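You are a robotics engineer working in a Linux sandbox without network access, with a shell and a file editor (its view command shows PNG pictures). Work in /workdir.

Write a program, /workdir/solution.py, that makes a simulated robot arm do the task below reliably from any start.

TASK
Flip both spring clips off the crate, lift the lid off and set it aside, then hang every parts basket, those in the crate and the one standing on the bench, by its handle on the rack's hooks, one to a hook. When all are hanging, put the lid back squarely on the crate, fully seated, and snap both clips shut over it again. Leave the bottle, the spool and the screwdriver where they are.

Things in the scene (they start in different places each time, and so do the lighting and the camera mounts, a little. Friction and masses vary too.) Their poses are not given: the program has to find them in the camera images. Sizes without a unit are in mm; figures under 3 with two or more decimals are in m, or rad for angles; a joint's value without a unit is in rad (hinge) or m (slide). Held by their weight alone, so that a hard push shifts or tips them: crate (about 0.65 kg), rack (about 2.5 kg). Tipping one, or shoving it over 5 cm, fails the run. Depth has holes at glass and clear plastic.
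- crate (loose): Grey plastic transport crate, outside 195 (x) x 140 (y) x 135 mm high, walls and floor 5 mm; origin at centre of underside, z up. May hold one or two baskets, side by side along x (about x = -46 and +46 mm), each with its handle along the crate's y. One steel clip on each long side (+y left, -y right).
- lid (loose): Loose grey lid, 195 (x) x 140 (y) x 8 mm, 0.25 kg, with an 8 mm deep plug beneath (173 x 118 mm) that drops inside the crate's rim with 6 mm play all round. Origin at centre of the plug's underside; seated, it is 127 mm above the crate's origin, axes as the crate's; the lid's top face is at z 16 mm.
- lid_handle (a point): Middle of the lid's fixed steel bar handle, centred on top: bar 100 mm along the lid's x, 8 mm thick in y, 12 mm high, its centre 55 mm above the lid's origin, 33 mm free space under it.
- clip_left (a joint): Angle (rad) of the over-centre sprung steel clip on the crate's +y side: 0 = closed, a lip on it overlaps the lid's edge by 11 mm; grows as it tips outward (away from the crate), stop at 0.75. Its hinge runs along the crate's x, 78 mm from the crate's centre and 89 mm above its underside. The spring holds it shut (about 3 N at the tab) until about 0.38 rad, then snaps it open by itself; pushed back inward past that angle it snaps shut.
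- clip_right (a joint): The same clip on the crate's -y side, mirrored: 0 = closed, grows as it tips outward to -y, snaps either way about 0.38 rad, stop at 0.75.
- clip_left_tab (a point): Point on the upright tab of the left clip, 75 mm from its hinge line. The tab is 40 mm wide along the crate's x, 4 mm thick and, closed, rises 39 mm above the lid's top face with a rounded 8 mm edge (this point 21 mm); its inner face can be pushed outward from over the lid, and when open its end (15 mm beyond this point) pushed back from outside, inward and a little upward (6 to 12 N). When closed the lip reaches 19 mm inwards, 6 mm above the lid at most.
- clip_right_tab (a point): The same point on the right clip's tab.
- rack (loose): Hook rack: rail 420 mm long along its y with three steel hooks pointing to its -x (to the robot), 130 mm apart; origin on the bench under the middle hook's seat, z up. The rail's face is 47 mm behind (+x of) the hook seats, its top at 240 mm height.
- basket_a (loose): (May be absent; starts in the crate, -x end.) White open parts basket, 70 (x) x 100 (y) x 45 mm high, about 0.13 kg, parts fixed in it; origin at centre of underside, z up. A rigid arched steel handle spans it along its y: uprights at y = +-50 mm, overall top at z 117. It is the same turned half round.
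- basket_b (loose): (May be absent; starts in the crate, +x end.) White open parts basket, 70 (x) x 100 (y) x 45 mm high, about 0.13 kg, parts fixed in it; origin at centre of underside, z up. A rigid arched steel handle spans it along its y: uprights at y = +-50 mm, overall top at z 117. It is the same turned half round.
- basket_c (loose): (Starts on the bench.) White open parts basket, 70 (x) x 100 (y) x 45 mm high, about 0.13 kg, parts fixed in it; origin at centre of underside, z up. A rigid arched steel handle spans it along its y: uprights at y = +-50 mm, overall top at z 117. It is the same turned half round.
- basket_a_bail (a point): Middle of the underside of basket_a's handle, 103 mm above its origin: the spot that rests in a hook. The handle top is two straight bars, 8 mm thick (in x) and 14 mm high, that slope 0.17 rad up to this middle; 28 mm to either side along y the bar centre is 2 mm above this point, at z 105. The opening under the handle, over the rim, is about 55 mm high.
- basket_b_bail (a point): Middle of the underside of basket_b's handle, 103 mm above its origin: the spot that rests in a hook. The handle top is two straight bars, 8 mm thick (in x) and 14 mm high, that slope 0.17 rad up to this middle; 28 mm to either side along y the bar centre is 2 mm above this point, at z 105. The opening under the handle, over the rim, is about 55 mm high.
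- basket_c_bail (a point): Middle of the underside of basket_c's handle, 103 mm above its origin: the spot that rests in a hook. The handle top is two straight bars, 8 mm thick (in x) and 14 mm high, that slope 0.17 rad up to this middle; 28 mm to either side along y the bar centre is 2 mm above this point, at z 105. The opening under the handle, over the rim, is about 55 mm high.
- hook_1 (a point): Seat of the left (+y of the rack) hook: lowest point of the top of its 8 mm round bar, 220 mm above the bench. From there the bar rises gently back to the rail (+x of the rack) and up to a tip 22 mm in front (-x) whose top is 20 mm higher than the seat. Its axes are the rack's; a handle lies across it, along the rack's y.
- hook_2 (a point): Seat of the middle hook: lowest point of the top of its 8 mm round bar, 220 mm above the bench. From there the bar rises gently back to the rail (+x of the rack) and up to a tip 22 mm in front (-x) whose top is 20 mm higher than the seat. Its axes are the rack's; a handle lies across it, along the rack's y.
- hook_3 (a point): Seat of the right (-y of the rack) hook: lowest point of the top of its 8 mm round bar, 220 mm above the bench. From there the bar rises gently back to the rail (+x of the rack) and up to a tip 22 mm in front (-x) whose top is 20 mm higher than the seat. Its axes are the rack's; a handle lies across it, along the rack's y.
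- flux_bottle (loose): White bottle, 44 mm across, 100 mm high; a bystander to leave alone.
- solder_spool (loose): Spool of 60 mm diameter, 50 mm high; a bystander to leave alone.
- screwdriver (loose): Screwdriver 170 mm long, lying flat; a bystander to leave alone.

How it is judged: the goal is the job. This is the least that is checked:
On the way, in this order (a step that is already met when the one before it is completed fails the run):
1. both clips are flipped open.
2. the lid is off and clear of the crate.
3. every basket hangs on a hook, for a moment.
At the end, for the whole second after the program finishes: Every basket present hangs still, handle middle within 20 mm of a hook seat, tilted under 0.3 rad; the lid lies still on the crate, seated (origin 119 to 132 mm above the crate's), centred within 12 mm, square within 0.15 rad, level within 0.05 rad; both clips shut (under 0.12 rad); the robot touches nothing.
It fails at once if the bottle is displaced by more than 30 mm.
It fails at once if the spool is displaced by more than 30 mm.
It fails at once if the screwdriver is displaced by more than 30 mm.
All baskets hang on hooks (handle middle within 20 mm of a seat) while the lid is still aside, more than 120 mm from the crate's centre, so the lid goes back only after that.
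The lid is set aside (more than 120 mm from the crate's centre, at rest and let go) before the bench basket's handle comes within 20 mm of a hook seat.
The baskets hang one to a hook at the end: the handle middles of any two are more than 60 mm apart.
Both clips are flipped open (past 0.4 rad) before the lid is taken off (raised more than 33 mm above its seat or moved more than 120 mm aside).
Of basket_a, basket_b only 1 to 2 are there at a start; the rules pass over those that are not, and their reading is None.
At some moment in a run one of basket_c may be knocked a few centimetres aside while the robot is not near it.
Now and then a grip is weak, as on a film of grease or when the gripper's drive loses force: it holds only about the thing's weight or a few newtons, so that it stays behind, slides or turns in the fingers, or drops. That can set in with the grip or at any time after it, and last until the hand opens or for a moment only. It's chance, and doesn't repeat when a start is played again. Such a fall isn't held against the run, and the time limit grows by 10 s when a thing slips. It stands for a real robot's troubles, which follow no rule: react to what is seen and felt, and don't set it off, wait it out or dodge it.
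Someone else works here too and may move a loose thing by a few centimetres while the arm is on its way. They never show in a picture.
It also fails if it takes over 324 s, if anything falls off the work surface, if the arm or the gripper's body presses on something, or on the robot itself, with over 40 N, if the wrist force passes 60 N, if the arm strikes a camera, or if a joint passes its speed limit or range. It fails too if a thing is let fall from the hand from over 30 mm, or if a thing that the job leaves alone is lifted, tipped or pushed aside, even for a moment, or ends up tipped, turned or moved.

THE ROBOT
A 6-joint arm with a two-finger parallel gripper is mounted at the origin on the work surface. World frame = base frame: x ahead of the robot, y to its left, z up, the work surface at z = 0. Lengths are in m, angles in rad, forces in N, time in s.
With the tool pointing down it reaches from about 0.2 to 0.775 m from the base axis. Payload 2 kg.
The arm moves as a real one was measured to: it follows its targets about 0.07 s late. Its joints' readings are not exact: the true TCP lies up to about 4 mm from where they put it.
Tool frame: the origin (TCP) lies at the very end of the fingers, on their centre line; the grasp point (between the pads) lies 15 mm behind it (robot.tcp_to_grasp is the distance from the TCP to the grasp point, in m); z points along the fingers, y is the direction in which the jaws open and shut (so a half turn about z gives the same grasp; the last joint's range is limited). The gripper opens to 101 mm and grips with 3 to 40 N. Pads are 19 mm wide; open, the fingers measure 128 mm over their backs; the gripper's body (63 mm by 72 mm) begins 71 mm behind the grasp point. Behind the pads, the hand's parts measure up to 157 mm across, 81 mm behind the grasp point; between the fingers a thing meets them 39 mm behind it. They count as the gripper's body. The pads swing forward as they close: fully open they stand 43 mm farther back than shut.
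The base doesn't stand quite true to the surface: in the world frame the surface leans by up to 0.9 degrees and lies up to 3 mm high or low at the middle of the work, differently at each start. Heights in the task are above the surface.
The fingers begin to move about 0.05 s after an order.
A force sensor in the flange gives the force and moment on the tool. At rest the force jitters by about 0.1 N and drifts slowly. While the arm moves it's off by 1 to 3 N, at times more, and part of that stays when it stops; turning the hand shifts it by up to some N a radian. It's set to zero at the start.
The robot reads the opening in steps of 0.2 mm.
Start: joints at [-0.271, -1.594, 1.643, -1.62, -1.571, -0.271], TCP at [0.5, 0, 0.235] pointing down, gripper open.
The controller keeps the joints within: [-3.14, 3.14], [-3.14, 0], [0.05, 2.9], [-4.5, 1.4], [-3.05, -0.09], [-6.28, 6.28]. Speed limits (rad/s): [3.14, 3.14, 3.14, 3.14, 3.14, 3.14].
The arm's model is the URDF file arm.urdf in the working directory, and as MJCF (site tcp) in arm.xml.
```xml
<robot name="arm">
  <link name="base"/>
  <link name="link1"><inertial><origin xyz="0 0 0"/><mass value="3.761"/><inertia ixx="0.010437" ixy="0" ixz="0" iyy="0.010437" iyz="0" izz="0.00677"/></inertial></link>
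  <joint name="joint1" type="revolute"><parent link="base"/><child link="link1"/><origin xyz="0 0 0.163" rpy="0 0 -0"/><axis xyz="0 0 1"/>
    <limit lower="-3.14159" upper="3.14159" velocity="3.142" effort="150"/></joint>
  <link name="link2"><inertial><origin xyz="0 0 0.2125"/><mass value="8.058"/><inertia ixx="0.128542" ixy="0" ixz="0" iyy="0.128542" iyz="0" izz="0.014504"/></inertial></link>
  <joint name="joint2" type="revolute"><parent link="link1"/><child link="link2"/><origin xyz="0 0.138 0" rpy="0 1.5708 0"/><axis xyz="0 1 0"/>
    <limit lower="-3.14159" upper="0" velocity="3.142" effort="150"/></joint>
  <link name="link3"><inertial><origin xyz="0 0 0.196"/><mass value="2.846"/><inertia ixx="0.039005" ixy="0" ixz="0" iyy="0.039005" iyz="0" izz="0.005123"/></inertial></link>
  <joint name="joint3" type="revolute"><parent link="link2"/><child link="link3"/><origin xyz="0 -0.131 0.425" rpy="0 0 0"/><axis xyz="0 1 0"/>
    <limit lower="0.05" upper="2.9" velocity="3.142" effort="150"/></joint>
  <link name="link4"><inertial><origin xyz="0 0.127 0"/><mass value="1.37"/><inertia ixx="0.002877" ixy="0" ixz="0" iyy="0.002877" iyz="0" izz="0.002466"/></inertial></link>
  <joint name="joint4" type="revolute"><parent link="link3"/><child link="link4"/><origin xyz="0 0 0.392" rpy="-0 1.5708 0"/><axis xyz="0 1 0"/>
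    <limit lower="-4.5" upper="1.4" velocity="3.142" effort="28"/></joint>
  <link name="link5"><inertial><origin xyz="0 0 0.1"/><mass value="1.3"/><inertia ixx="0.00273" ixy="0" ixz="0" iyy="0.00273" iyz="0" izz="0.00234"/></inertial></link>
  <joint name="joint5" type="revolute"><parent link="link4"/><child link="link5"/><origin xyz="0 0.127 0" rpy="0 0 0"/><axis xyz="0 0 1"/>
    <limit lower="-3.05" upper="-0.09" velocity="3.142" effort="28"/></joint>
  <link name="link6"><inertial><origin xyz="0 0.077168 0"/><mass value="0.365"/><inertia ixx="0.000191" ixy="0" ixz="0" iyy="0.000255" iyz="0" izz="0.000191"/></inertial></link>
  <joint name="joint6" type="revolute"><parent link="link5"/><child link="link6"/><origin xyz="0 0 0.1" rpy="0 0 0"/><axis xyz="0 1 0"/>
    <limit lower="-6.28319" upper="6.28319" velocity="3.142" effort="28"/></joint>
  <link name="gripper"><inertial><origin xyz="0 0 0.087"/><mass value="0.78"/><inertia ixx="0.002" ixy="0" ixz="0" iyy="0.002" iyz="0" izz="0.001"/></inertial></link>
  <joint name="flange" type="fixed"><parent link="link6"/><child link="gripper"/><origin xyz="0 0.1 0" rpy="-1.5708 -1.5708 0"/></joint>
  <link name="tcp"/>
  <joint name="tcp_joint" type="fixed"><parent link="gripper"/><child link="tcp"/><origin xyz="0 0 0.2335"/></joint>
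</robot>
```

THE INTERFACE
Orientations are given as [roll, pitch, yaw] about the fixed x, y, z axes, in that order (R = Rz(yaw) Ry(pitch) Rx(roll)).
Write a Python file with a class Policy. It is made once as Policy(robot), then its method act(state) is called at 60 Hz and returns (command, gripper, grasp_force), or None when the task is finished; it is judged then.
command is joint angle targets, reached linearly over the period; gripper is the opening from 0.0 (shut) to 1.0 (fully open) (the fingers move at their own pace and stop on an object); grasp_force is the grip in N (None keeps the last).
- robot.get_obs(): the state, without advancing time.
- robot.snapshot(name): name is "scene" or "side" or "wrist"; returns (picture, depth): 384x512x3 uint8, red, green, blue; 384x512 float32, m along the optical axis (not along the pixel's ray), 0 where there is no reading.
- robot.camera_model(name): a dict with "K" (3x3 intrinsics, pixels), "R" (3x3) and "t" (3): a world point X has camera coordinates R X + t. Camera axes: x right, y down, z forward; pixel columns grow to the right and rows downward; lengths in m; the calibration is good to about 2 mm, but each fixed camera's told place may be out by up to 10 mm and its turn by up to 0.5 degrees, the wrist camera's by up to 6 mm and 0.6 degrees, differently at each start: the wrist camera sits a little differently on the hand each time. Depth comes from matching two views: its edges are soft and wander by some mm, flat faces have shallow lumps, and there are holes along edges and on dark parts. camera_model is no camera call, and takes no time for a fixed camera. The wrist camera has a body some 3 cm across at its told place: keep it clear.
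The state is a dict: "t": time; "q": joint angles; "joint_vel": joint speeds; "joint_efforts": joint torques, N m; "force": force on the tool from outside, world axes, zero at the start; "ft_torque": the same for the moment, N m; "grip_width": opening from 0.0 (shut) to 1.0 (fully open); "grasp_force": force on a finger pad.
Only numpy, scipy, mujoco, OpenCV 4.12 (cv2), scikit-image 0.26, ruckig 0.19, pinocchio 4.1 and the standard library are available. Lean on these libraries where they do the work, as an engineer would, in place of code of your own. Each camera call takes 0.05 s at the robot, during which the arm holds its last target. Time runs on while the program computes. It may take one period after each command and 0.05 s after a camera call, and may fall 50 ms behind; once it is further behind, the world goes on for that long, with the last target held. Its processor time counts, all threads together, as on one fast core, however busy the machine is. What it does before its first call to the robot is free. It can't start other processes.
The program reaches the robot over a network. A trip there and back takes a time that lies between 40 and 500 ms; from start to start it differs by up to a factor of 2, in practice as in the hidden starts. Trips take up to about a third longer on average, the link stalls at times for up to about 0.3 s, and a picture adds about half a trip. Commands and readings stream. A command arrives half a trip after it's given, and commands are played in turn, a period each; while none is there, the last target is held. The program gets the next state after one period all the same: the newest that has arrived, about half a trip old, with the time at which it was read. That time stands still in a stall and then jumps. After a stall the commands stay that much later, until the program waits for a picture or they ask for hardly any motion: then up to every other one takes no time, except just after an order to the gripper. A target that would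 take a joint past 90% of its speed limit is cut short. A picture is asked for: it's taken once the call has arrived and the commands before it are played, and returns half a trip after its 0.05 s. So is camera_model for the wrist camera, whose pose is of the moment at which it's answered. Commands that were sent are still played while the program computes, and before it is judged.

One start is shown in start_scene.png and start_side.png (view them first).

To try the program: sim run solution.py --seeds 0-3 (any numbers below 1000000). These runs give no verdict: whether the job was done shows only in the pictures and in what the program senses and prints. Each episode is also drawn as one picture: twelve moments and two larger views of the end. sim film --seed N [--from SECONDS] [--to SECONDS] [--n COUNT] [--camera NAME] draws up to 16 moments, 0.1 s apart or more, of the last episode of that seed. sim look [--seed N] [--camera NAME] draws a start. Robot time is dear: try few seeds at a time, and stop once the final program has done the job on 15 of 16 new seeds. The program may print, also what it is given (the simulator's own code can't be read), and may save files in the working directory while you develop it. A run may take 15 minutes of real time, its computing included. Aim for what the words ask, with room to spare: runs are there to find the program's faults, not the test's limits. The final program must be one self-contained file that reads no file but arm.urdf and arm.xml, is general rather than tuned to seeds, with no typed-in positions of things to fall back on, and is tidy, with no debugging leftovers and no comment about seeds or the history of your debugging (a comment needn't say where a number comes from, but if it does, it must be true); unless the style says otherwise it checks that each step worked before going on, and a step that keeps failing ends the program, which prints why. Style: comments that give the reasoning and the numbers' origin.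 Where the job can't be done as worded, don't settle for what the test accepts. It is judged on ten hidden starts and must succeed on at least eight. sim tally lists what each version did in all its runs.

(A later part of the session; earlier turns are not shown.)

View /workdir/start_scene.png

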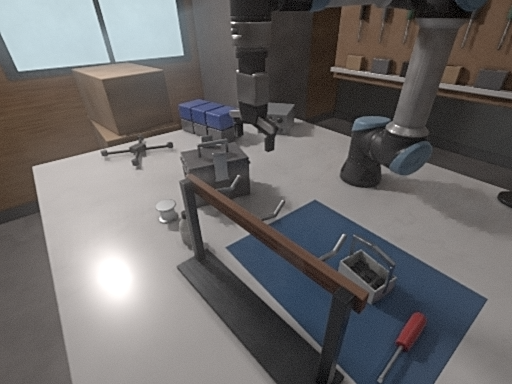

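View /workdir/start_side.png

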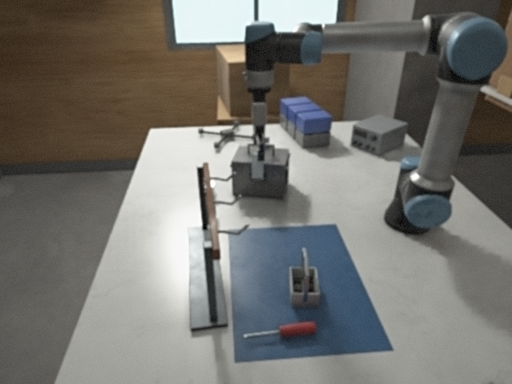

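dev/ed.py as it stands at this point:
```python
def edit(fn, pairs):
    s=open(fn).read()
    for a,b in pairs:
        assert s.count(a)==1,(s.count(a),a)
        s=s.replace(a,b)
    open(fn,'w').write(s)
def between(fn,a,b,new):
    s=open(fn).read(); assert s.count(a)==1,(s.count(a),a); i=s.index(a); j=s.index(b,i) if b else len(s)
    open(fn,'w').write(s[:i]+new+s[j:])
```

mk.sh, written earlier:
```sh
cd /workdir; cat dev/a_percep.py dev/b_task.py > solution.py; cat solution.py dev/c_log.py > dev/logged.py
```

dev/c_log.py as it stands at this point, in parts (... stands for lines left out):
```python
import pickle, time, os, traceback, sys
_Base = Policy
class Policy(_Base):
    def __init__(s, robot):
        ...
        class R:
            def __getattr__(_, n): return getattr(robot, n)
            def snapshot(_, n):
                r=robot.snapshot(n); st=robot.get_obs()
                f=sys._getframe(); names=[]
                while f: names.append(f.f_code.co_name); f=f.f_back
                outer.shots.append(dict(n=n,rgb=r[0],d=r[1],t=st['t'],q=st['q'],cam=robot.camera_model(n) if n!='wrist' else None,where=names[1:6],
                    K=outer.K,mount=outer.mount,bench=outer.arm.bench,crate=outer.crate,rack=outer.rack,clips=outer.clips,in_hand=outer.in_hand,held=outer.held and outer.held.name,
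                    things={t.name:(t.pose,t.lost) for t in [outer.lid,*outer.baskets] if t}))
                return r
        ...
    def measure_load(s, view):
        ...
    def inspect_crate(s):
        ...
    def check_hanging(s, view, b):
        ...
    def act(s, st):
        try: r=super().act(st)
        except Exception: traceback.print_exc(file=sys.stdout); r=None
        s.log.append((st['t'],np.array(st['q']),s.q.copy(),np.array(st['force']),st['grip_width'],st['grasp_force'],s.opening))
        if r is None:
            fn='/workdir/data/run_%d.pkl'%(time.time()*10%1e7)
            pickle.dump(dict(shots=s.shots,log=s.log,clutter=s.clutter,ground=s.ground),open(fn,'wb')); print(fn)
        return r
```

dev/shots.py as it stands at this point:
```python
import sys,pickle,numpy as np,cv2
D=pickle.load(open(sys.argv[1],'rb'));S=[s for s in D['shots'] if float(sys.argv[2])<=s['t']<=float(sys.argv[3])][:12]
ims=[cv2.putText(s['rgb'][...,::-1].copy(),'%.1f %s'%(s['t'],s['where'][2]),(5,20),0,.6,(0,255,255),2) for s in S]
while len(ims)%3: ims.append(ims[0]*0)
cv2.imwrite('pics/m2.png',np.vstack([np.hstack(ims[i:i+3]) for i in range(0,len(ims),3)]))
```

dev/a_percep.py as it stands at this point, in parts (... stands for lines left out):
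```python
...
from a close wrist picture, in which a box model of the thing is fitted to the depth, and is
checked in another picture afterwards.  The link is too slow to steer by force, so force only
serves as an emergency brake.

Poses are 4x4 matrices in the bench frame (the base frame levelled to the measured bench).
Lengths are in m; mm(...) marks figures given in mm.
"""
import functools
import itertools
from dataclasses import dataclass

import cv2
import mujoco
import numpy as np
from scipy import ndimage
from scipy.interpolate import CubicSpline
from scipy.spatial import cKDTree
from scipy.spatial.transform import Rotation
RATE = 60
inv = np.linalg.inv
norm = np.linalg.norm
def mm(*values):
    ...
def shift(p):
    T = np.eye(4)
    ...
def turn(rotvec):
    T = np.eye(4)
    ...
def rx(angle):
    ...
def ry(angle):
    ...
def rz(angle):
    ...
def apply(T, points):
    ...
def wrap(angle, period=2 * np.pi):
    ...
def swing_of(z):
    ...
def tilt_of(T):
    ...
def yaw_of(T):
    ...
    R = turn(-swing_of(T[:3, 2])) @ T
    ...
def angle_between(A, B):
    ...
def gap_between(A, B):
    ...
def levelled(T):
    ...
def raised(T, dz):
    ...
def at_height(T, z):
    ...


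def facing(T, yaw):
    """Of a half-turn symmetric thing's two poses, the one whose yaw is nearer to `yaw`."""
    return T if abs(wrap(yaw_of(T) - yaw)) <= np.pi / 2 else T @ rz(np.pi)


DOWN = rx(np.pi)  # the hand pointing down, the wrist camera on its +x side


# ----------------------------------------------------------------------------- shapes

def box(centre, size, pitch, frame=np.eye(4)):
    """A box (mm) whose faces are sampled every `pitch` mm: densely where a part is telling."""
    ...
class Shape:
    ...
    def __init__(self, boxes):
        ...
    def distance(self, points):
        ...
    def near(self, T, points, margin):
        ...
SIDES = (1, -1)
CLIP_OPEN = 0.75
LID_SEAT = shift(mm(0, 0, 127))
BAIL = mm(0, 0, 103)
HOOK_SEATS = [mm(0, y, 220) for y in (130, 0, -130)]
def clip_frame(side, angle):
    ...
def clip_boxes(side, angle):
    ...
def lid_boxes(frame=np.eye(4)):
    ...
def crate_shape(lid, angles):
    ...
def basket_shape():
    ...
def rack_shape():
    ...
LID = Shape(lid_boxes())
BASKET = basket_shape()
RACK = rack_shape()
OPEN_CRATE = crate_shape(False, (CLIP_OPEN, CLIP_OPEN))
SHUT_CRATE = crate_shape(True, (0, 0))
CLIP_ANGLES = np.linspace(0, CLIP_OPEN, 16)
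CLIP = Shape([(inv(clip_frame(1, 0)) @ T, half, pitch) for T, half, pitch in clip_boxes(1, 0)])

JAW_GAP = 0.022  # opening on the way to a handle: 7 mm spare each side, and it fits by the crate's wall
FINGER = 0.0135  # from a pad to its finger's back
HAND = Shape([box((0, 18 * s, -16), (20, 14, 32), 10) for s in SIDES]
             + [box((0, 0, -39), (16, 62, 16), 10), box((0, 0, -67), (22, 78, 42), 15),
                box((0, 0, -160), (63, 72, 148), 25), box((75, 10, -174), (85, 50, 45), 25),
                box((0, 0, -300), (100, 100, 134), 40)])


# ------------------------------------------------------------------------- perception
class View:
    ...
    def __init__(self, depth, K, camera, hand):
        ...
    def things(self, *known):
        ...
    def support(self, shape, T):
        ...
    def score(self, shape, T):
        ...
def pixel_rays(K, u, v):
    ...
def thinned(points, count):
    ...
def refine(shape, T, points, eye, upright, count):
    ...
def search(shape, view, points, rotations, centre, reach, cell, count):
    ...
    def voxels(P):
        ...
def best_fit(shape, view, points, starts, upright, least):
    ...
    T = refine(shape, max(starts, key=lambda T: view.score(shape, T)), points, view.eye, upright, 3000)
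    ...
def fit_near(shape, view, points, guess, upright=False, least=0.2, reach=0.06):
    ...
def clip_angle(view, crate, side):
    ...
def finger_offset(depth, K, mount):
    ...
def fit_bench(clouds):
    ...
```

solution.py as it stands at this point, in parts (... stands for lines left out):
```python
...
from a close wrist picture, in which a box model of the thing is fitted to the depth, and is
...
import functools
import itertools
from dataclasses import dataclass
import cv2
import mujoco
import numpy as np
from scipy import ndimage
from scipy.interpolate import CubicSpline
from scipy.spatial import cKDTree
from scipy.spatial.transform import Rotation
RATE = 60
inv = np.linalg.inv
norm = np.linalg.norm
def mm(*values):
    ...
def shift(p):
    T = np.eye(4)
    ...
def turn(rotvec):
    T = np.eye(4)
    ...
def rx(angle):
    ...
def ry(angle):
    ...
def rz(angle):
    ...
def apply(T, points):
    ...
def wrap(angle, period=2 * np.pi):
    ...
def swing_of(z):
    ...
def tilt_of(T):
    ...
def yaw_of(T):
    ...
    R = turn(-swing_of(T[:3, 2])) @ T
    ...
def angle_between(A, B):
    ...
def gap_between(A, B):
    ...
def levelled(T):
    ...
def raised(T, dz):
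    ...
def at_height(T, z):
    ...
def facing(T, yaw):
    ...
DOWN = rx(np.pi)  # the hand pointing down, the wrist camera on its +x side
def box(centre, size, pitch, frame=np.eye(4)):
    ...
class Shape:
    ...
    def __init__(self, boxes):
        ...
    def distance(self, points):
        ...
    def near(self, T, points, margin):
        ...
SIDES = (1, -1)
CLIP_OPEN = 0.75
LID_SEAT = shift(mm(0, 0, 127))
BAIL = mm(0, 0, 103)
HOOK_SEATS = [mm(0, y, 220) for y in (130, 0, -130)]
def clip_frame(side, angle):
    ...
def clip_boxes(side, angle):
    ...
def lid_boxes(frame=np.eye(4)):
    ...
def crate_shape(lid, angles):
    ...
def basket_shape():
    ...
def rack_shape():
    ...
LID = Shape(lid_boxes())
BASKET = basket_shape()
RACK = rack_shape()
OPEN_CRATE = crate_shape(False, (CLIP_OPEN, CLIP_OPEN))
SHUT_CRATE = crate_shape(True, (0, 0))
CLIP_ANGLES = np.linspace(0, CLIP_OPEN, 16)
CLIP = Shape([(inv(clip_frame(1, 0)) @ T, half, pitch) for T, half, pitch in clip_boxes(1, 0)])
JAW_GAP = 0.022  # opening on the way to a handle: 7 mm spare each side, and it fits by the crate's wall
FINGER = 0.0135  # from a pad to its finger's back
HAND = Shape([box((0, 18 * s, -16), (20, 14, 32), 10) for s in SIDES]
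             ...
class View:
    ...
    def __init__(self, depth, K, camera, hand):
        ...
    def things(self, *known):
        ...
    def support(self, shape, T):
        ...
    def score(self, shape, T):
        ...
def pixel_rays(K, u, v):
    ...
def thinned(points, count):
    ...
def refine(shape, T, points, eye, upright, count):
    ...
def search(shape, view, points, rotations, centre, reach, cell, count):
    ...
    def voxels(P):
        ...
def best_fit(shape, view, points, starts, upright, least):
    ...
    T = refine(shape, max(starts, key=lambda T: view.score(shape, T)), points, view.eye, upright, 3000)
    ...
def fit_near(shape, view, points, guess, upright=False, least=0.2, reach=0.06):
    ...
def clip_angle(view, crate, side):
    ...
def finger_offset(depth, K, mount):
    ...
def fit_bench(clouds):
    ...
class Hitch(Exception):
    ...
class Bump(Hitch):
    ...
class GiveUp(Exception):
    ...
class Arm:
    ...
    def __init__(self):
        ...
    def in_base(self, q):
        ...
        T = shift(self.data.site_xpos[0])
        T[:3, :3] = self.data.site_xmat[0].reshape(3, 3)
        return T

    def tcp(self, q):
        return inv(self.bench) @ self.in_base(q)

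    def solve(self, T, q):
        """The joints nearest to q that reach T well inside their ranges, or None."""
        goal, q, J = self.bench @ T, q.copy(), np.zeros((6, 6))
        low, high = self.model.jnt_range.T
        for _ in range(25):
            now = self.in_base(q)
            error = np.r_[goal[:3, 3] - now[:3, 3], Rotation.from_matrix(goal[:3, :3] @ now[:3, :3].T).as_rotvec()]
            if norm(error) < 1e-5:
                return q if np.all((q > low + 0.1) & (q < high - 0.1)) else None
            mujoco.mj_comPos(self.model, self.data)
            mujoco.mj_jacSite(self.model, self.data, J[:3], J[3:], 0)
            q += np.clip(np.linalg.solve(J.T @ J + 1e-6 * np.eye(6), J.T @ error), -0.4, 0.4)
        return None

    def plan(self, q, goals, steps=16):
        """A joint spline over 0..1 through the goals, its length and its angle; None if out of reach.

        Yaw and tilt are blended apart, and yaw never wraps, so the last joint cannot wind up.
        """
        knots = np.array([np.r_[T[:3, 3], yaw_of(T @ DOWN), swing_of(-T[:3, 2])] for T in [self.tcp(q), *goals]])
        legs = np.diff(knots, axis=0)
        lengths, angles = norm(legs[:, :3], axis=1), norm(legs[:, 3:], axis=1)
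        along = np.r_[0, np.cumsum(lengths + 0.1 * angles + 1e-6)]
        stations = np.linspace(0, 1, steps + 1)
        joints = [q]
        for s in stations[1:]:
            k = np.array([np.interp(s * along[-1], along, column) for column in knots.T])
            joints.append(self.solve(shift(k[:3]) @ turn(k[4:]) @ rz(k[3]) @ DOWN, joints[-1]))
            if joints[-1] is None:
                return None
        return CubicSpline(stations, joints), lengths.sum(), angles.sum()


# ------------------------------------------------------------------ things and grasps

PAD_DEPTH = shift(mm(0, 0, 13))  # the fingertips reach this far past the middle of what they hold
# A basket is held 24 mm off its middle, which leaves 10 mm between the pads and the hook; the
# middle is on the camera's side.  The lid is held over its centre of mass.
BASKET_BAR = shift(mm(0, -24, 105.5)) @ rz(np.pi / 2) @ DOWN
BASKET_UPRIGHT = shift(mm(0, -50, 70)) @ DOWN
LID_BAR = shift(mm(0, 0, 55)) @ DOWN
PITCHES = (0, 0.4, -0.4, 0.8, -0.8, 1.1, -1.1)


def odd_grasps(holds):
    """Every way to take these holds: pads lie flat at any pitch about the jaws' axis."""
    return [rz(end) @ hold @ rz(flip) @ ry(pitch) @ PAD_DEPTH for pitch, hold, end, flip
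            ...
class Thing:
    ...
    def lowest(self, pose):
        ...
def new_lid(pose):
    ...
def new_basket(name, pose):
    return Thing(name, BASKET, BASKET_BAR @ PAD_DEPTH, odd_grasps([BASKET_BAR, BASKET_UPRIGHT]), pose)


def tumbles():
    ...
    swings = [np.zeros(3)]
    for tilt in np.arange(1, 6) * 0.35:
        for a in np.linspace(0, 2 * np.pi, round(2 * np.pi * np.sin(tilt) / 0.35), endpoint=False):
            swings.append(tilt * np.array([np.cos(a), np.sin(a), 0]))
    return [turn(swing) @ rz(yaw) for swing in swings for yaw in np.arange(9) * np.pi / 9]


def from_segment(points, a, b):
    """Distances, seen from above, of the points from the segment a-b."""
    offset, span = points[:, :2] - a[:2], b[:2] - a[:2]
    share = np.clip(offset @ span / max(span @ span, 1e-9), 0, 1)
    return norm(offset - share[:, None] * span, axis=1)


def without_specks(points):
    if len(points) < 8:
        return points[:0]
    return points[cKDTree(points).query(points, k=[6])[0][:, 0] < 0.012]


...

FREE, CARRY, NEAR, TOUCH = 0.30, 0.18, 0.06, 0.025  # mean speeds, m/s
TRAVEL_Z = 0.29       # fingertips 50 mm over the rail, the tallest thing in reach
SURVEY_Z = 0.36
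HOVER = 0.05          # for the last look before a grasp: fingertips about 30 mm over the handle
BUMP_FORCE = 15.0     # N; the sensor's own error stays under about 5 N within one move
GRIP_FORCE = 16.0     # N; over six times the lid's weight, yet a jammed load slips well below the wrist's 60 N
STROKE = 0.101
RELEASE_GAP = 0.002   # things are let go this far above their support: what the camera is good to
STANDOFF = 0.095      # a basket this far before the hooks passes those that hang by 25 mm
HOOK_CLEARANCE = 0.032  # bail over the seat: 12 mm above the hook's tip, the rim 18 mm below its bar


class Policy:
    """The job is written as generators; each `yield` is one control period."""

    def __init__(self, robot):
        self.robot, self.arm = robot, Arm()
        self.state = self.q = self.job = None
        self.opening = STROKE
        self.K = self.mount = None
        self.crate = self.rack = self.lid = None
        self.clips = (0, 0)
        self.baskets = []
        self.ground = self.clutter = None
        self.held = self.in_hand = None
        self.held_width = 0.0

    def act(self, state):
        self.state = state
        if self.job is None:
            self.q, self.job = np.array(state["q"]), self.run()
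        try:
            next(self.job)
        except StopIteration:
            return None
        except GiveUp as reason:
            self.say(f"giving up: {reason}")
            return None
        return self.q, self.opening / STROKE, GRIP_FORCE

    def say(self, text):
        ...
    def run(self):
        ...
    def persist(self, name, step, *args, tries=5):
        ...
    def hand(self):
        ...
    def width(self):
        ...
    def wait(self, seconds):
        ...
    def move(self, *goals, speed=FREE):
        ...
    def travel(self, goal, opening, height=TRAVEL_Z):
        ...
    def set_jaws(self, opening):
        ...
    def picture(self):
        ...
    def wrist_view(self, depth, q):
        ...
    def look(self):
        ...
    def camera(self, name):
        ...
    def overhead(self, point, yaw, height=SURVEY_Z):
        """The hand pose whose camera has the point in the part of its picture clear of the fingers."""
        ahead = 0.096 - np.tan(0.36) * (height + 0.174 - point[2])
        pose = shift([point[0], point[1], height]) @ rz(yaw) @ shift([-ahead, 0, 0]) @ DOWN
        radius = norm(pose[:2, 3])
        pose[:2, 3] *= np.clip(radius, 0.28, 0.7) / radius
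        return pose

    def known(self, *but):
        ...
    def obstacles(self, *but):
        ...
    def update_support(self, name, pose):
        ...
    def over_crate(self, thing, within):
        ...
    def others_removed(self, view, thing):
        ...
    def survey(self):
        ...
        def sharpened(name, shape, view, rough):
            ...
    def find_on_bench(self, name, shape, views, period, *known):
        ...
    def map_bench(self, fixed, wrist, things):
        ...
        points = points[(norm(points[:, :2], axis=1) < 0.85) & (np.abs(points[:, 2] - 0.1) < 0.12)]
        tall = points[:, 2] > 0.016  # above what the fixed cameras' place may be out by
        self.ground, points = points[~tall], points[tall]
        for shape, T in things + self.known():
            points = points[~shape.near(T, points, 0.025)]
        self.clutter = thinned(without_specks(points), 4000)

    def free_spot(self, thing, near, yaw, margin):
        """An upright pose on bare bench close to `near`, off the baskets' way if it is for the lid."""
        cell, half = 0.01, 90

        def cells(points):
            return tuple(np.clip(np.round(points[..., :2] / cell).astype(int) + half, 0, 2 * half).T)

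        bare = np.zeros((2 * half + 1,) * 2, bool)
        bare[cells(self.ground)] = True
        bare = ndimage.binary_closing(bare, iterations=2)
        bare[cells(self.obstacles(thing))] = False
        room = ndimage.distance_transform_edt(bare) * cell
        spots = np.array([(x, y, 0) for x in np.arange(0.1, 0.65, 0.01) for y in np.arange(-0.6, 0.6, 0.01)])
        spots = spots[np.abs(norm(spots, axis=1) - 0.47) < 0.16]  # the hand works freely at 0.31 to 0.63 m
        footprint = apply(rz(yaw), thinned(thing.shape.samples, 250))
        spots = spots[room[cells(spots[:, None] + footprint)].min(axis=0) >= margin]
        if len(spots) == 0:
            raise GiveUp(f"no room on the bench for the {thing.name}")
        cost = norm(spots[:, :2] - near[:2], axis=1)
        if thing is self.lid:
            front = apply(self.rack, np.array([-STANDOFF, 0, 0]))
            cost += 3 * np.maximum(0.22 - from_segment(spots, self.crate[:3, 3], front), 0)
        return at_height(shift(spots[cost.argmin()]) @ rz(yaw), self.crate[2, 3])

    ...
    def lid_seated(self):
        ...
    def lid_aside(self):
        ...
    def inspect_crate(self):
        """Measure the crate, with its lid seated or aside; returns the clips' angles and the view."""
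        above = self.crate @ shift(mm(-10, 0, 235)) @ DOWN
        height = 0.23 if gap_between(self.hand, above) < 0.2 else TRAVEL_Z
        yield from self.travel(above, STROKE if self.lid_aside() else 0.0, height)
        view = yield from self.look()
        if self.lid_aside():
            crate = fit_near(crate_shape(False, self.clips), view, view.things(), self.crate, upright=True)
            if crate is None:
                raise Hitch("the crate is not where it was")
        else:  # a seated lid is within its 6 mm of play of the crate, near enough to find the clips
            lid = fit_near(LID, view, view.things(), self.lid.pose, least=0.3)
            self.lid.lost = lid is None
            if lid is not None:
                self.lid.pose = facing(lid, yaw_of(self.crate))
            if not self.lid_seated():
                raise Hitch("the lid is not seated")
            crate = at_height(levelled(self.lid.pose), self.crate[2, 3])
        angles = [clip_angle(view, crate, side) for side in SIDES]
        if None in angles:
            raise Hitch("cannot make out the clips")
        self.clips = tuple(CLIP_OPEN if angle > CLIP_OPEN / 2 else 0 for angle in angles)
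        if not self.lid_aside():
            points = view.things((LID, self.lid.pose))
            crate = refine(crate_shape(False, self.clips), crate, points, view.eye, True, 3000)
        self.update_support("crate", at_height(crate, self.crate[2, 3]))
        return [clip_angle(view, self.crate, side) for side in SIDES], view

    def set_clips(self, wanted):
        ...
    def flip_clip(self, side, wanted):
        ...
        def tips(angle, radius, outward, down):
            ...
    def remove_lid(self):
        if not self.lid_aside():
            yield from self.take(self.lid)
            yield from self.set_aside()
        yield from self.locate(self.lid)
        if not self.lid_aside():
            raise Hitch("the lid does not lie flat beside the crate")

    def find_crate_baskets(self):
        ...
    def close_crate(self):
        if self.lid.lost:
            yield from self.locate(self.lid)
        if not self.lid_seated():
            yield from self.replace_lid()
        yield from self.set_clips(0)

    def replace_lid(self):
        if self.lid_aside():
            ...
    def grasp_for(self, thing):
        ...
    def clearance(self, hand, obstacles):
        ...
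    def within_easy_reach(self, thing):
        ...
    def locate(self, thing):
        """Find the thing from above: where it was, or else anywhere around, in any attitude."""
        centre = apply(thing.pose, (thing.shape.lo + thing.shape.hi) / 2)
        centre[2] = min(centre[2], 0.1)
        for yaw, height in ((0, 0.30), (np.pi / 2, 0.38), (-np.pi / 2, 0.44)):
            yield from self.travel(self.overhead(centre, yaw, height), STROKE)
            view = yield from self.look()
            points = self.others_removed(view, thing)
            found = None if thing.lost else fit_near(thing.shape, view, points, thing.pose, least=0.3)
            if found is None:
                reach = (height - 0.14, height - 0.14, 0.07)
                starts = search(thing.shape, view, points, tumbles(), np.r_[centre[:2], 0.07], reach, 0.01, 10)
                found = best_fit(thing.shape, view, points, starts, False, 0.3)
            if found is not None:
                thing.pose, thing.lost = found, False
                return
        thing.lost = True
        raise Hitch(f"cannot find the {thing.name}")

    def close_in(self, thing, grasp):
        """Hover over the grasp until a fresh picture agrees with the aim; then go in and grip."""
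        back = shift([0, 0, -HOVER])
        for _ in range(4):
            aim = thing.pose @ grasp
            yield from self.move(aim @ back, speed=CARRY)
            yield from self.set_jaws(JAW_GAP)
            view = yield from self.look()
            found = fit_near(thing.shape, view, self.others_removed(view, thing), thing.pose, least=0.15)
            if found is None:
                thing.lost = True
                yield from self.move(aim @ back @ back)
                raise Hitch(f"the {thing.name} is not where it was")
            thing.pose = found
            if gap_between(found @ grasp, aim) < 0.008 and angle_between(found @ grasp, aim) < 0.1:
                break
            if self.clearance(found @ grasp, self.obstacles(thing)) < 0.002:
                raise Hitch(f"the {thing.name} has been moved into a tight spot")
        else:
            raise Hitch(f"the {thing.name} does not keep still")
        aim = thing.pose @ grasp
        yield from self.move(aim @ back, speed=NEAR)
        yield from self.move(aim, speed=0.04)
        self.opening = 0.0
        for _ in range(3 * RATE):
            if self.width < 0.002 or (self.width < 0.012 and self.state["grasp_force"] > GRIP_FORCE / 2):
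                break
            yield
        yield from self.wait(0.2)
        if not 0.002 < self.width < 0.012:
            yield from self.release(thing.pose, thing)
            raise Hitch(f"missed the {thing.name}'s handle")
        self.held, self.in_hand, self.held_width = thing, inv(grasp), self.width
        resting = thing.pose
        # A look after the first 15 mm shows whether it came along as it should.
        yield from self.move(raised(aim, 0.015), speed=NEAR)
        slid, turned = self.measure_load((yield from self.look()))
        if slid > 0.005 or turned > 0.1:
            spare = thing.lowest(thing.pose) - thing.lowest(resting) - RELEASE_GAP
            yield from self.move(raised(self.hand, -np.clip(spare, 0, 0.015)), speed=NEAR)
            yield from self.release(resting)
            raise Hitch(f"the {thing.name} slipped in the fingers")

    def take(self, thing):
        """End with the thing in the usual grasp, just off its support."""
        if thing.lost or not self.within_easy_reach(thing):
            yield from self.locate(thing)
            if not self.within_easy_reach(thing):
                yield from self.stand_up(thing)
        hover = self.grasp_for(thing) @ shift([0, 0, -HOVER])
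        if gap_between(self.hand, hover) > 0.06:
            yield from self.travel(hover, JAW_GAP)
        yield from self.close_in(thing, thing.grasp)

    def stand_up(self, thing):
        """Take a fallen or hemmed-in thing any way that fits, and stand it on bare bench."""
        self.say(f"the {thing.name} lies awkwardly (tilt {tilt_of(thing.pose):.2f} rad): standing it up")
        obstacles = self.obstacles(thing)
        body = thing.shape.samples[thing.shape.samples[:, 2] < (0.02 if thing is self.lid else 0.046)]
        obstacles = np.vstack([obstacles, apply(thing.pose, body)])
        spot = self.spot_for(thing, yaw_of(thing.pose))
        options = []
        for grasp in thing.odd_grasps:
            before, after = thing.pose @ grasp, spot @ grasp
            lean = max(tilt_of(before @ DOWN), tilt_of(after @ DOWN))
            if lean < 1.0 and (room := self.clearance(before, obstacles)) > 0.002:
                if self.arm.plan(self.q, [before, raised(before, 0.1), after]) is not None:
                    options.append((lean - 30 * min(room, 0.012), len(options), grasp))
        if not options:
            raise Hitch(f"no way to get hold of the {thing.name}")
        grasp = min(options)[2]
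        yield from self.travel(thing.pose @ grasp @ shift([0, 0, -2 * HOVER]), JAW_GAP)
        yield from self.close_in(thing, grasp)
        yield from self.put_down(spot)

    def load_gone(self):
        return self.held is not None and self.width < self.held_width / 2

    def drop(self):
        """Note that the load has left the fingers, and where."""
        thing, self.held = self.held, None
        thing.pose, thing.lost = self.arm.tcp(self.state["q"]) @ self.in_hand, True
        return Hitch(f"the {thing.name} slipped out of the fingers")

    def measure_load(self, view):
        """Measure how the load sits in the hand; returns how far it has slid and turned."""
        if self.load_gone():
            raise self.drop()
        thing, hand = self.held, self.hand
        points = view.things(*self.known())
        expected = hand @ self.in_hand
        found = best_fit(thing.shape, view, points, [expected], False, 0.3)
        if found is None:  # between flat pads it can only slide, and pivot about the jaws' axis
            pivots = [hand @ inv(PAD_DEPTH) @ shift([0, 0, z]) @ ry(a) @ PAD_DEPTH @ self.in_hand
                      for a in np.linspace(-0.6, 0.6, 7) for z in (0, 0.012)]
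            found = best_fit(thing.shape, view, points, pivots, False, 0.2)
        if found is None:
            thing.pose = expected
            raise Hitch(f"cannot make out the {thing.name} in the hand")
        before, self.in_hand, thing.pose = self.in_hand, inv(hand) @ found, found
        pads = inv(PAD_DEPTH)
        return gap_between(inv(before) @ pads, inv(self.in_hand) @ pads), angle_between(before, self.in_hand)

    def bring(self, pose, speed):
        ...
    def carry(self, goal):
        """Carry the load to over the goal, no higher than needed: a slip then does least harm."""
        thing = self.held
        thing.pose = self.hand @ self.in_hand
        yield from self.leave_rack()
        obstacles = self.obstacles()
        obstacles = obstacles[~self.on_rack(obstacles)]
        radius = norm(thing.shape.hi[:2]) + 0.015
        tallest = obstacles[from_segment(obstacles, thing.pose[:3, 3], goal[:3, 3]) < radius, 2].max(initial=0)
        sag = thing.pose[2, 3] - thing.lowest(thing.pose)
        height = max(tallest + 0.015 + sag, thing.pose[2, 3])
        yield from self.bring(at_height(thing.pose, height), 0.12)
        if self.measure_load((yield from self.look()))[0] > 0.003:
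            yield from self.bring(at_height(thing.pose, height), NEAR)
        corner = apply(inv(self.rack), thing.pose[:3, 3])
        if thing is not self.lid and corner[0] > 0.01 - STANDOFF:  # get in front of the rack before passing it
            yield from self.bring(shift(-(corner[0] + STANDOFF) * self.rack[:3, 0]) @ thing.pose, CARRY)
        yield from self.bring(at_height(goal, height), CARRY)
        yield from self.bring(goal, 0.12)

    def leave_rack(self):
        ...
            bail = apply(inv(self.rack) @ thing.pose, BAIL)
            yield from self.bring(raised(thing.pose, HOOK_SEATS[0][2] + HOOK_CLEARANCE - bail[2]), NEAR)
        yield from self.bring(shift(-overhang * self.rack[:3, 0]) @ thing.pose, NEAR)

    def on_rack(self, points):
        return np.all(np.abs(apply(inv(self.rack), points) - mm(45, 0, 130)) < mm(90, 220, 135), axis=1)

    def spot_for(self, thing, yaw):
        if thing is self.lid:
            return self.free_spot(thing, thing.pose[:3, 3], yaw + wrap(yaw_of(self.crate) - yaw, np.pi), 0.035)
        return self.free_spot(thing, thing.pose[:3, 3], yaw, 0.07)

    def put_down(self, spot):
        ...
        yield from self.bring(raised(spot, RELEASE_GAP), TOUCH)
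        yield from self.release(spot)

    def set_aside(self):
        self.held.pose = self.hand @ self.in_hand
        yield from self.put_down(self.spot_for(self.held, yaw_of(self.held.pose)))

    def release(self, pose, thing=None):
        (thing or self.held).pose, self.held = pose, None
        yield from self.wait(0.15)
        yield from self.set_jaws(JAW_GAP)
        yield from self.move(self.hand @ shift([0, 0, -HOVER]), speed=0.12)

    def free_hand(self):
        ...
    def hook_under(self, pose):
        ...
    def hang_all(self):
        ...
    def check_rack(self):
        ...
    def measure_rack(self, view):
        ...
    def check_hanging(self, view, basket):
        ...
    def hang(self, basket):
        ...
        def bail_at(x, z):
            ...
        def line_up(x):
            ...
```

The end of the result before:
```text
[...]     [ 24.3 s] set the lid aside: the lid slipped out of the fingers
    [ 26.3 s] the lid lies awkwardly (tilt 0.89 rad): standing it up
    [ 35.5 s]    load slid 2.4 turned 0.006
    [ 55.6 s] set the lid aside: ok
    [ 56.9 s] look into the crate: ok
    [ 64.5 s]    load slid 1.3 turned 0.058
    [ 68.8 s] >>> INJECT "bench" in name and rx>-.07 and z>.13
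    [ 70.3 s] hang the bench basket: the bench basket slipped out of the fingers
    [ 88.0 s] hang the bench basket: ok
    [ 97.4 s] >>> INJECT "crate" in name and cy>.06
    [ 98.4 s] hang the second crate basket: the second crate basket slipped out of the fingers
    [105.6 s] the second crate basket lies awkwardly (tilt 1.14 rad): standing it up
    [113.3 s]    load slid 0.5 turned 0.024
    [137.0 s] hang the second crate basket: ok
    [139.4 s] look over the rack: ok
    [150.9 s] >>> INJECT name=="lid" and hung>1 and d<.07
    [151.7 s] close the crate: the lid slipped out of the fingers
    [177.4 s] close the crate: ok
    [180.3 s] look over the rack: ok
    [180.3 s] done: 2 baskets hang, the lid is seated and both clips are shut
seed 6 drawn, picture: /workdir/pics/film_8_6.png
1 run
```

```bash
cd /workdir; wc -l solution.py; ls -la data; ulimit -f; rm data/run_*; python - <<'E'
import sys; sys.path.insert(0,'dev')
from ed import *
edit('dev/c_log.py',[("rgb=r[0],d=r[1]","rgb=cv2.imencode('.jpg',r[0])[1],d=(r[1]*1e4).clip(0,65000).astype(np.uint16)"),("ground=s.ground","ground=thinned(s.ground,60000).astype(np.float32)")])
edit('dev/shots.py',[("s['rgb'][...,::-1]","cv2.imdecode(s['rgb'],1)[...,::-1]")])
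E
sim film --seed 6 --from 23 --to 38 --n 8 --camera side; sim film --seed 6 --from 97 --to 122 --n 12
```

```text
1240 solution.py
total 399976
drwxr-xr-x 2 agent agent     4096 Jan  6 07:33 .
drwxr-xr-x 5 agent agent     4096 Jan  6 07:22 ..
-rw-r--r-- 1 agent agent  4130558 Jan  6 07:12 p0.pkl
-rw-r--r-- 1 agent agent 31175060 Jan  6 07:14 p1.pkl
-rw-r--r-- 1 agent agent 64070358 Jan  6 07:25 run_2203133.pkl
-rw-r--r-- 1 agent agent 56730569 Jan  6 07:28 run_2205305.pkl
-rw-r--r-- 1 agent agent 58359592 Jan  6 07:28 run_2205366.pkl
-rw-r--r-- 1 agent agent 65485391 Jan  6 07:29 run_2205636.pkl
-rw-r--r-- 1 agent agent 62492619 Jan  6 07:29 run_2205854.pkl
-rw-r--r-- 1 agent agent 67108864 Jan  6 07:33 run_2208372.pkl
unlimited
picture: /workdir/pics/part_0_6.png
picture: /workdir/pics/part_1_6.png
```

View /workdir/pics/part_0_6.png

View /workdir/pics/part_1_6.png

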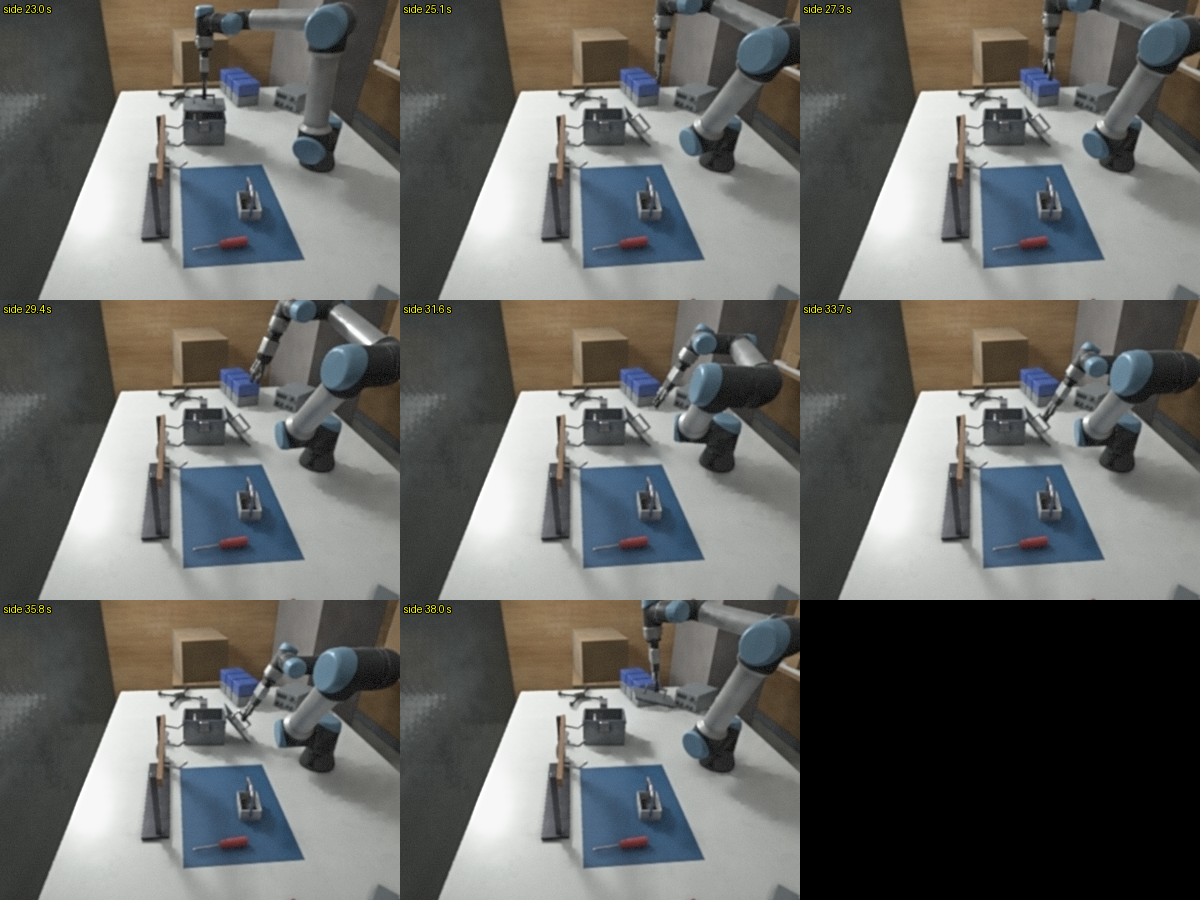

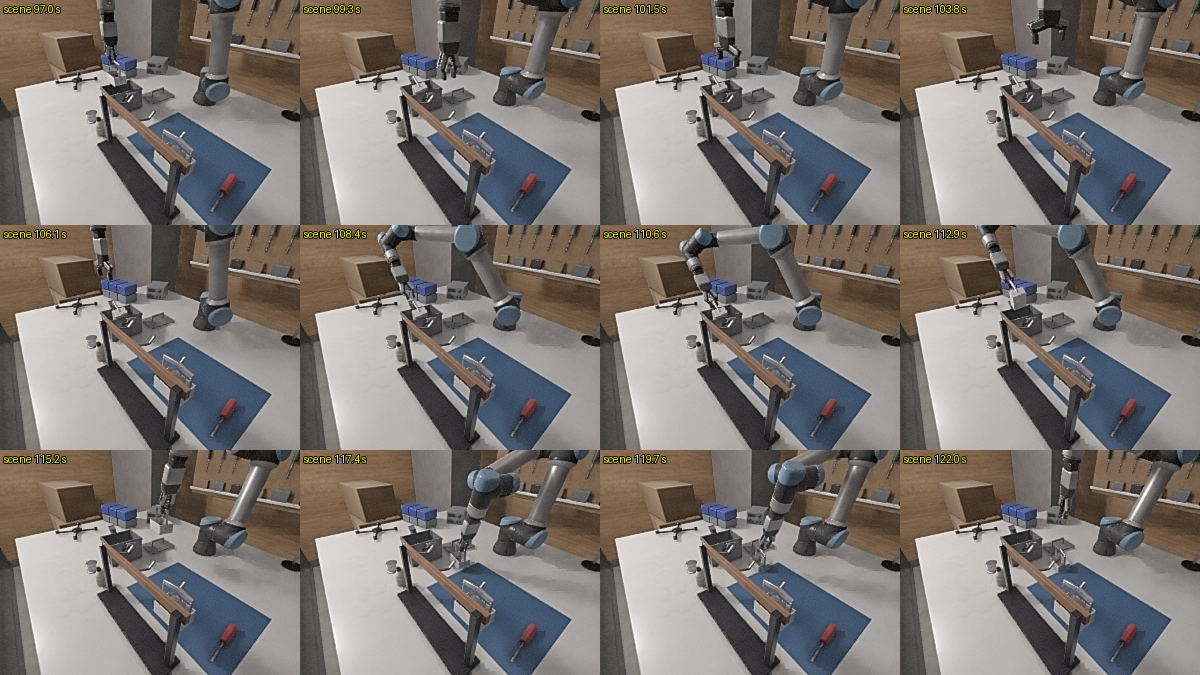

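```bash
cd /workdir; python - <<'E'
import sys; sys.path.insert(0,'dev')
from ed import *
f='dev/b_task.py'
edit(f,[
("import","import") if 0 else ("return q if np.all((q > low + 0.1) & (q < high - 0.1)) else None","return q if np.all((q > low + 0.1) & (q < high - 0.1)) and self.clear_of_itself(q) else None"),
('''    def solve(self, T, q):
        """The joints nearest to q that reach T well inside their ranges, or None."""''','''    def wrist(self, q):
        """Centres of the three wrist joints."""
        self.in_base(q)
        return apply(inv(self.bench), np.array([self.data.body(f"link{n}").xpos for n in (4, 5, 6)]))

    def clear_of_itself(self, q):
        """Whether hand, camera and outer wrist (radii up to 50 mm) clear the upper arm and base (65 mm)."""
        parts = np.vstack([apply(self.in_base(q), np.array([mm(0, 0, 0), mm(0, 0, -120), mm(0, 0, -233), CAMERA_PLACE])),
                           self.data.body("link5").xpos, self.data.body("link6").xpos])
        shoulder = self.data.body("link2")
        elbow = shoulder.xpos + 0.425 * shoulder.xmat.reshape(3, 3)[:, 2]
        links = ((shoulder.xpos, elbow), (np.zeros(3), self.data.body("link1").xpos))
        return all(from_segment(parts, a, b).min() > 0.115 for a, b in links)

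    def solve(self, T, q):
        """The joints nearest to q that reach T safely and well inside their ranges, or None."""'''),
('''def from_segment(points, a, b):
    """Distances, seen from above, of the points from the segment a-b."""
    offset, span = points[:, :2] - a[:2], b[:2] - a[:2]
    share = np.clip(offset @ span / max(span @ span, 1e-9), 0, 1)
    return norm(offset - share[:, None] * span, axis=1)


''',''),
("from_segment(spots, self.crate[:3, 3], front), 0)","from_segment(spots[:, :2], self.crate[:2, 3], front[:2]), 0)\n            # Lengthwise, a lid that slips over the crate's edge leans on it; sideways it may turn over.\n            cost += np.abs(apply(inv(self.crate), spots)[:, 1])"),
("ahead = 0.096 - np.tan(0.36) * (height + 0.174 - point[2])","ahead = CAMERA_PLACE[0] - np.tan(0.36) * (height - CAMERA_PLACE[2] - point[2])"),
("LID_BAR = shift","BASKET_FLANKS = [shift(mm(0, -14, 107.5)) @ rx(0.17) @ rz(np.pi / 2) @ DOWN @ rx(np.pi / 2 * s) for s in SIDES]\nLID_BAR = shift"),
("odd_grasps([BASKET_BAR, BASKET_UPRIGHT])","odd_grasps([BASKET_BAR, BASKET_UPRIGHT, *BASKET_FLANKS])"),
("(self.width < 0.012 and","(self.width < 0.016 and"),("0.002 < self.width < 0.012:","0.002 < self.width < 0.016:  # the bars are 4 to 14 mm thick"),
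("""        if not self.lid_aside():
            yield from self.take(self.lid)
            yield from self.set_aside()
""","""        if self.lid.lost:
            yield from self.locate(self.lid)
        if not self.lid_aside() and not self.within_easy_reach(self.lid):
            yield from self.stand_up(self.lid)
        elif not self.lid_aside():
            yield from self.take(self.lid)
            yield from self.set_aside()
"""),
("""            if not self.within_easy_reach(thing):
                yield from self.stand_up(thing)
""","""            if not self.within_easy_reach(thing):
                yield from self.stand_up(thing)
                yield from self.locate(thing)
                if not self.within_easy_reach(thing):
                    raise Hitch(f"the {thing.name} did not stay upright")
"""),
("""        self.state = state
        if self.job""","""        self.state = state
        self.recent.append(np.array(state["q"]))
        if self.job"""),
("        self.opening = STROKE\n        self.K","        self.recent = collections.deque(maxlen=RATE // 4)  # joint readings of the last quarter second\n        self.opening = STROKE\n        self.K"),
('self.arm.tcp(self.state["q"]) @ self.in_hand, True','self.arm.tcp(self.recent[0]) @ self.in_hand, True'),
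("        centre[2] = min(centre[2], 0.1)\n","        centre[2] = min(centre[2], 0.08)\n"),
("((0, 0.30), (np.pi / 2, 0.38), (-np.pi / 2, 0.44))","((0, 0.32), (np.pi / 2, 0.40), (-np.pi / 2, 0.44))"),
("reach = (height - 0.14, height - 0.14, 0.07)","reach = (height - 0.14, height - 0.14, 0.09)"),("np.r_[centre[:2], 0.07]","np.r_[centre[:2], 0.09]"),
])
between(f,"    def stand_up(self","    def load_gone",'''    def stand_up(self, thing):
        """Take a fallen or hemmed-in thing any way that fits, and stand it on bare bench."""
        self.say(f"the {thing.name} lies awkwardly (tilt {tilt_of(thing.pose):.2f} rad): standing it up")
        grasp, spot = self.plan_stand_up(thing)
        yield from self.travel(thing.pose @ grasp @ shift([0, 0, -2 * HOVER]), JAW_GAP)
        yield from self.close_in(thing, grasp)
        yield from self.put_down(spot)

    def plan_stand_up(self, thing):
        """The roomiest grasp with the hand most upright, both where the thing lies and at its spot."""
        around = self.obstacles(thing)
        body = thing.shape.samples[thing.shape.samples[:, 2] < (0.02 if thing is self.lid else 0.046)]
        obstacles = np.vstack([around, apply(thing.pose, body)])
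        rooms = [(grasp, self.clearance(thing.pose @ grasp, obstacles)) for grasp in thing.odd_grasps
                 if tilt_of(thing.pose @ grasp @ DOWN) < MAX_LEAN]

        def arrive(q, *goals):
            plan = self.arm.plan(q, goals)
            clear = plan is not None and cKDTree(around).query(self.arm.wrist(plan[0](1)))[0].min() > 0.07
            return plan[0](1) if clear else None

        # A basket rights itself from 0.6 rad: its low centre of mass is then still inside its edge.
        swing = swing_of(thing.pose[:3, 2])
        leftovers = [0] if thing is self.lid else [0, min(0.6 / max(norm(swing), 1e-6), 1)]
        for leftover, extra_room in itertools.product(leftovers, (0, 0.04, 0.08)):
            level = self.spot_for(thing, extra_room)
            if level is None:
                continue
            spot = shift(level[:3, 3]) @ turn(leftover * swing) @ rz(yaw_of(level))
            options = []
            for grasp, room in rooms:
                lean = max(tilt_of(T @ grasp @ DOWN) for T in (thing.pose, spot))
                if room > 0.002 and lean < MAX_LEAN:
                    options.append((lean - 30 * min(room, 0.012), grasp))
            for _, grasp in sorted(options, key=lambda option: option[0]):
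                before, after = thing.pose @ grasp, raised(spot @ grasp, level[2, 3] - thing.lowest(spot))
                q = arrive(self.q, before @ shift([0, 0, -2 * HOVER]), before)
                if (q is not None and self.clearance(after, around) > 0.005
                        and arrive(q, raised(before, 0.15), raised(after, 0.15), after) is not None):
                    return grasp, spot
        thing.lost = True
        raise Hitch(f"no way to get hold of the {thing.name}")

''')
between(f,"        obstacles = self.obstacles()\n        obstacles = obstacles[~","        yield from self.bring(at_height(thing.pose, height), 0.12)",'''        obstacles = self.obstacles()
        lean = max(tilt_of(T @ inv(self.in_hand) @ DOWN) for T in (thing.pose, goal))
        if lean < 0.4:  # the way leads along the rack's front, so only a leaning hand must rise over it
            obstacles = obstacles[~self.on_rack(obstacles)]
        radius = max(norm(thing.shape.hi[:2]) + 0.015, 0.25 * np.sin(lean))
        on_way = from_segment(obstacles[:, :2], thing.pose[:2, 3], goal[:2, 3]) < radius
        sag = max(T[2, 3] - thing.lowest(T) for T in (thing.pose, goal)) + 0.02 * tilt_of(thing.pose)
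        height = max(obstacles[on_way, 2].max(initial=0) + 0.015 + sag, thing.pose[2, 3])
''')
between(f,"    def spot_for(","    def release(",'''    def spot_for(self, thing, extra_room=0.0):
        yaw = yaw_of(thing.pose)
        if thing is self.lid:  # lined up with the crate, ready to go back
            return self.free_spot(thing, yaw + wrap(yaw_of(self.crate) - yaw, np.pi), 0.035 + extra_room)
        return self.free_spot(thing, yaw, 0.06 + extra_room)

    def put_down(self, spot):
        thing, bench = self.held, self.crate[2, 3]
        yield from self.carry(raised(spot, bench + 0.025 - thing.lowest(spot)))
        view = yield from self.look()
        self.measure_load(view)
        around = view.points[norm(view.points[:, :2] - spot[:2, 3], axis=1) < 0.16, 2]
        if np.sum(np.abs(around) < 0.006) > 200:
            bench = np.median(around[np.abs(around) < 0.006])
        spot = raised(spot, bench - thing.lowest(spot))
        yield from self.bring(raised(spot, RELEASE_GAP), TOUCH)
        yield from self.release(at_height(levelled(spot), bench))

    def set_aside(self):
        self.held.pose = self.hand @ self.in_hand
        spot = self.spot_for(self.held)
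        if spot is None:
            raise GiveUp(f"no room on the bench for the {self.held.name}")
        yield from self.put_down(spot)

''')
edit(f,[("def free_spot(self, thing, near, yaw, margin):","def free_spot(self, thing, yaw, margin):"),
("An upright pose on bare bench close to `near`, off the baskets' way if it is for the lid.","An upright pose on bare bench near the thing, or None; the lid is kept off the baskets' way."),
("""            raise GiveUp(f"no room on the bench for the {thing.name}")
        cost = norm(spots[:, :2] - near[:2], axis=1)""","""            return None
        cost = norm(spots[:, :2] - thing.pose[:2, 3], axis=1)"""),
("STROKE = 0.101\n","STROKE = 0.101\nMAX_LEAN = 1.05       # rad; the hand's body then still clears the bench over a lying basket\n")])
edit('dev/a_percep.py',[("import functools","import collections\nimport functools"),
("DOWN = rx(np.pi)  #",'''def from_segment(points, a, b):
    """Distances of the points from the segment a-b."""
    offset, span = points - a, b - a
    share = np.clip(offset @ span / max(span @ span, 1e-9), 0, 1)
    return norm(offset - share[:, None] * span, axis=1)


DOWN = rx(np.pi)  #'''),
("HAND = Shape(","CAMERA_PLACE = mm(96, 14, -174)  # in the tool frame, as camera_model tells it; for planning only\nHAND = Shape(")])
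E
sh dev/mk.sh; (cat dev/logged.py; cat <<'E'
_L=Policy
class Policy(_L):
    def run(s):
        yield from s.persist("survey", s.survey)
        f=lambda T:'%s %.2f'%(np.round(T[:3,3]*1e3),yaw_of(T))
        sp=s.spot_for(s.lid)
        print('crate',f(s.crate),'rack',f(s.rack),'basket',f(s.baskets[0].pose),'spot',f(inv(s.crate)@sp),'mount',np.round(s.mount[:3,3]*1e3,1),len(s.clutter))
E
) > dev/surv.py; sim run dev/surv.py --seeds 3,10-18 | grep -E 'crate|data|survey|ran|Err|line'
```

```text
seed 3: ran (9.04 s, 0.92 s of it while the program computed)
    [  7.2 s] survey: ok
    crate [ 444. -260.   -0.] 0.03 rack [576. 216.  -0.] -0.05 basket [375. 279.   0.] -0.24 spot [-274.   -2.    0.] 0.00 mount [  95.5   11.5 -167.8] 4000
    /workdir/data/run_2209315.pkl
seed 10: ran (9.96 s, 0.89 s of it while the program computed)
    [  8.1 s] survey: ok
    crate [ 496. -262.    0.] -0.21 rack [583. 209.  -0.] 0.08 basket [368. 293.   0.] 0.48 spot [-242.    1.    0.] 0.00 mount [ 100.6   14.9 -172.1] 4000
    /workdir/data/run_2209345.pkl
seed 11: ran (9.49 s, 0.91 s of it while the program computed)
    [  7.7 s] survey: ok
    crate [ 447. -242.   -0.] -0.27 rack [606. 170.  -0.] -0.01 basket [392. 259.   0.] 0.08 spot [-245.  -76.    0.] 0.00 mount [ 101.4   11.8 -172.3] 4000
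    /workdir/data/run_2209327.pkl
seed 12: ran (9.57 s, 0.96 s of it while the program computed)
    [  7.7 s] survey: ok
    crate [ 454. -210.    0.] -0.19 rack [596. 215.  -0.] 0.06 basket [383. 303.   0.] -0.37 spot [-243.  -79.    0.] 0.00 mount [  94.2   12.1 -168.9] 4000
    /workdir/data/run_2209328.pkl
seed 13: ran (8.81 s, 0.87 s of it while the program computed)
    [  7.0 s] survey: ok
    crate [ 490. -217.   -0.] -0.15 rack [584. 204.  -0.] -0.01 basket [380. 231.   0.] -0.00 spot [-250.  -20.    0.] 0.00 mount [  97.     9.8 -167. ] 4000
    /workdir/data/run_2209451.pkl
seed 14: ran (9.5 s, 0.82 s of it while the program computed)
    [  7.7 s] survey: ok
    crate [ 488. -251.   -1.] 0.19 rack [589. 211.  -1.] -0.03 basket [369. 283.   0.] -0.24 spot [-261.    9.    0.] -0.00 mount [  98.9   10.  -168.4] 4000
    /workdir/data/run_2209459.pkl
seed 15: ran (9.57 s, 1.07 s of it while the program computed)
    [  7.7 s] survey: ok
    crate [ 481. -219.   -0.] -0.27 rack [586. 212.  -0.] 0.08 basket [374. 241.   0.] 0.53 spot [-244.  -58.    0.] -0.00 mount [  94.2   16.7 -169. ] 4000
    /workdir/data/run_2209462.pkl
seed 16: ran (8.83 s, 0.97 s of it while the program computed)
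    [  7.0 s] survey: ok
    crate [ 473. -246.    0.] -0.10 rack [605. 176.  -0.] -0.03 basket [396. 239.   0.] -0.27 spot [-244.    2.    0.] 0.00 mount [  99.2   13.4 -168.7] 4000
    /workdir/data/run_2209483.pkl
seed 17: ran (9.97 s, 1.02 s of it while the program computed)
    [  8.1 s] survey: ok
    crate [ 490. -265.   -0.] -0.09 rack [580. 185.  -0.] -0.03 basket [394. 276.   0.] -0.38 spot [-251.    2.    0.] 0.00 mount [  92.6   13.7 -167.9] 4000
    /workdir/data/run_2209578.pkl
seed 18: ran (9.28 s, 0.87 s of it while the program computed)
    [  7.5 s] survey: ok
    crate [ 463. -225.    0.] -0.25 rack [580. 195.  -0.] -0.11 basket [400. 283.   0.] 0.17 spot [-244.  -67.    0.] 0.00 mount [  99.5   11.2 -166.1] 4000
    /workdir/data/run_2209583.pkl
```

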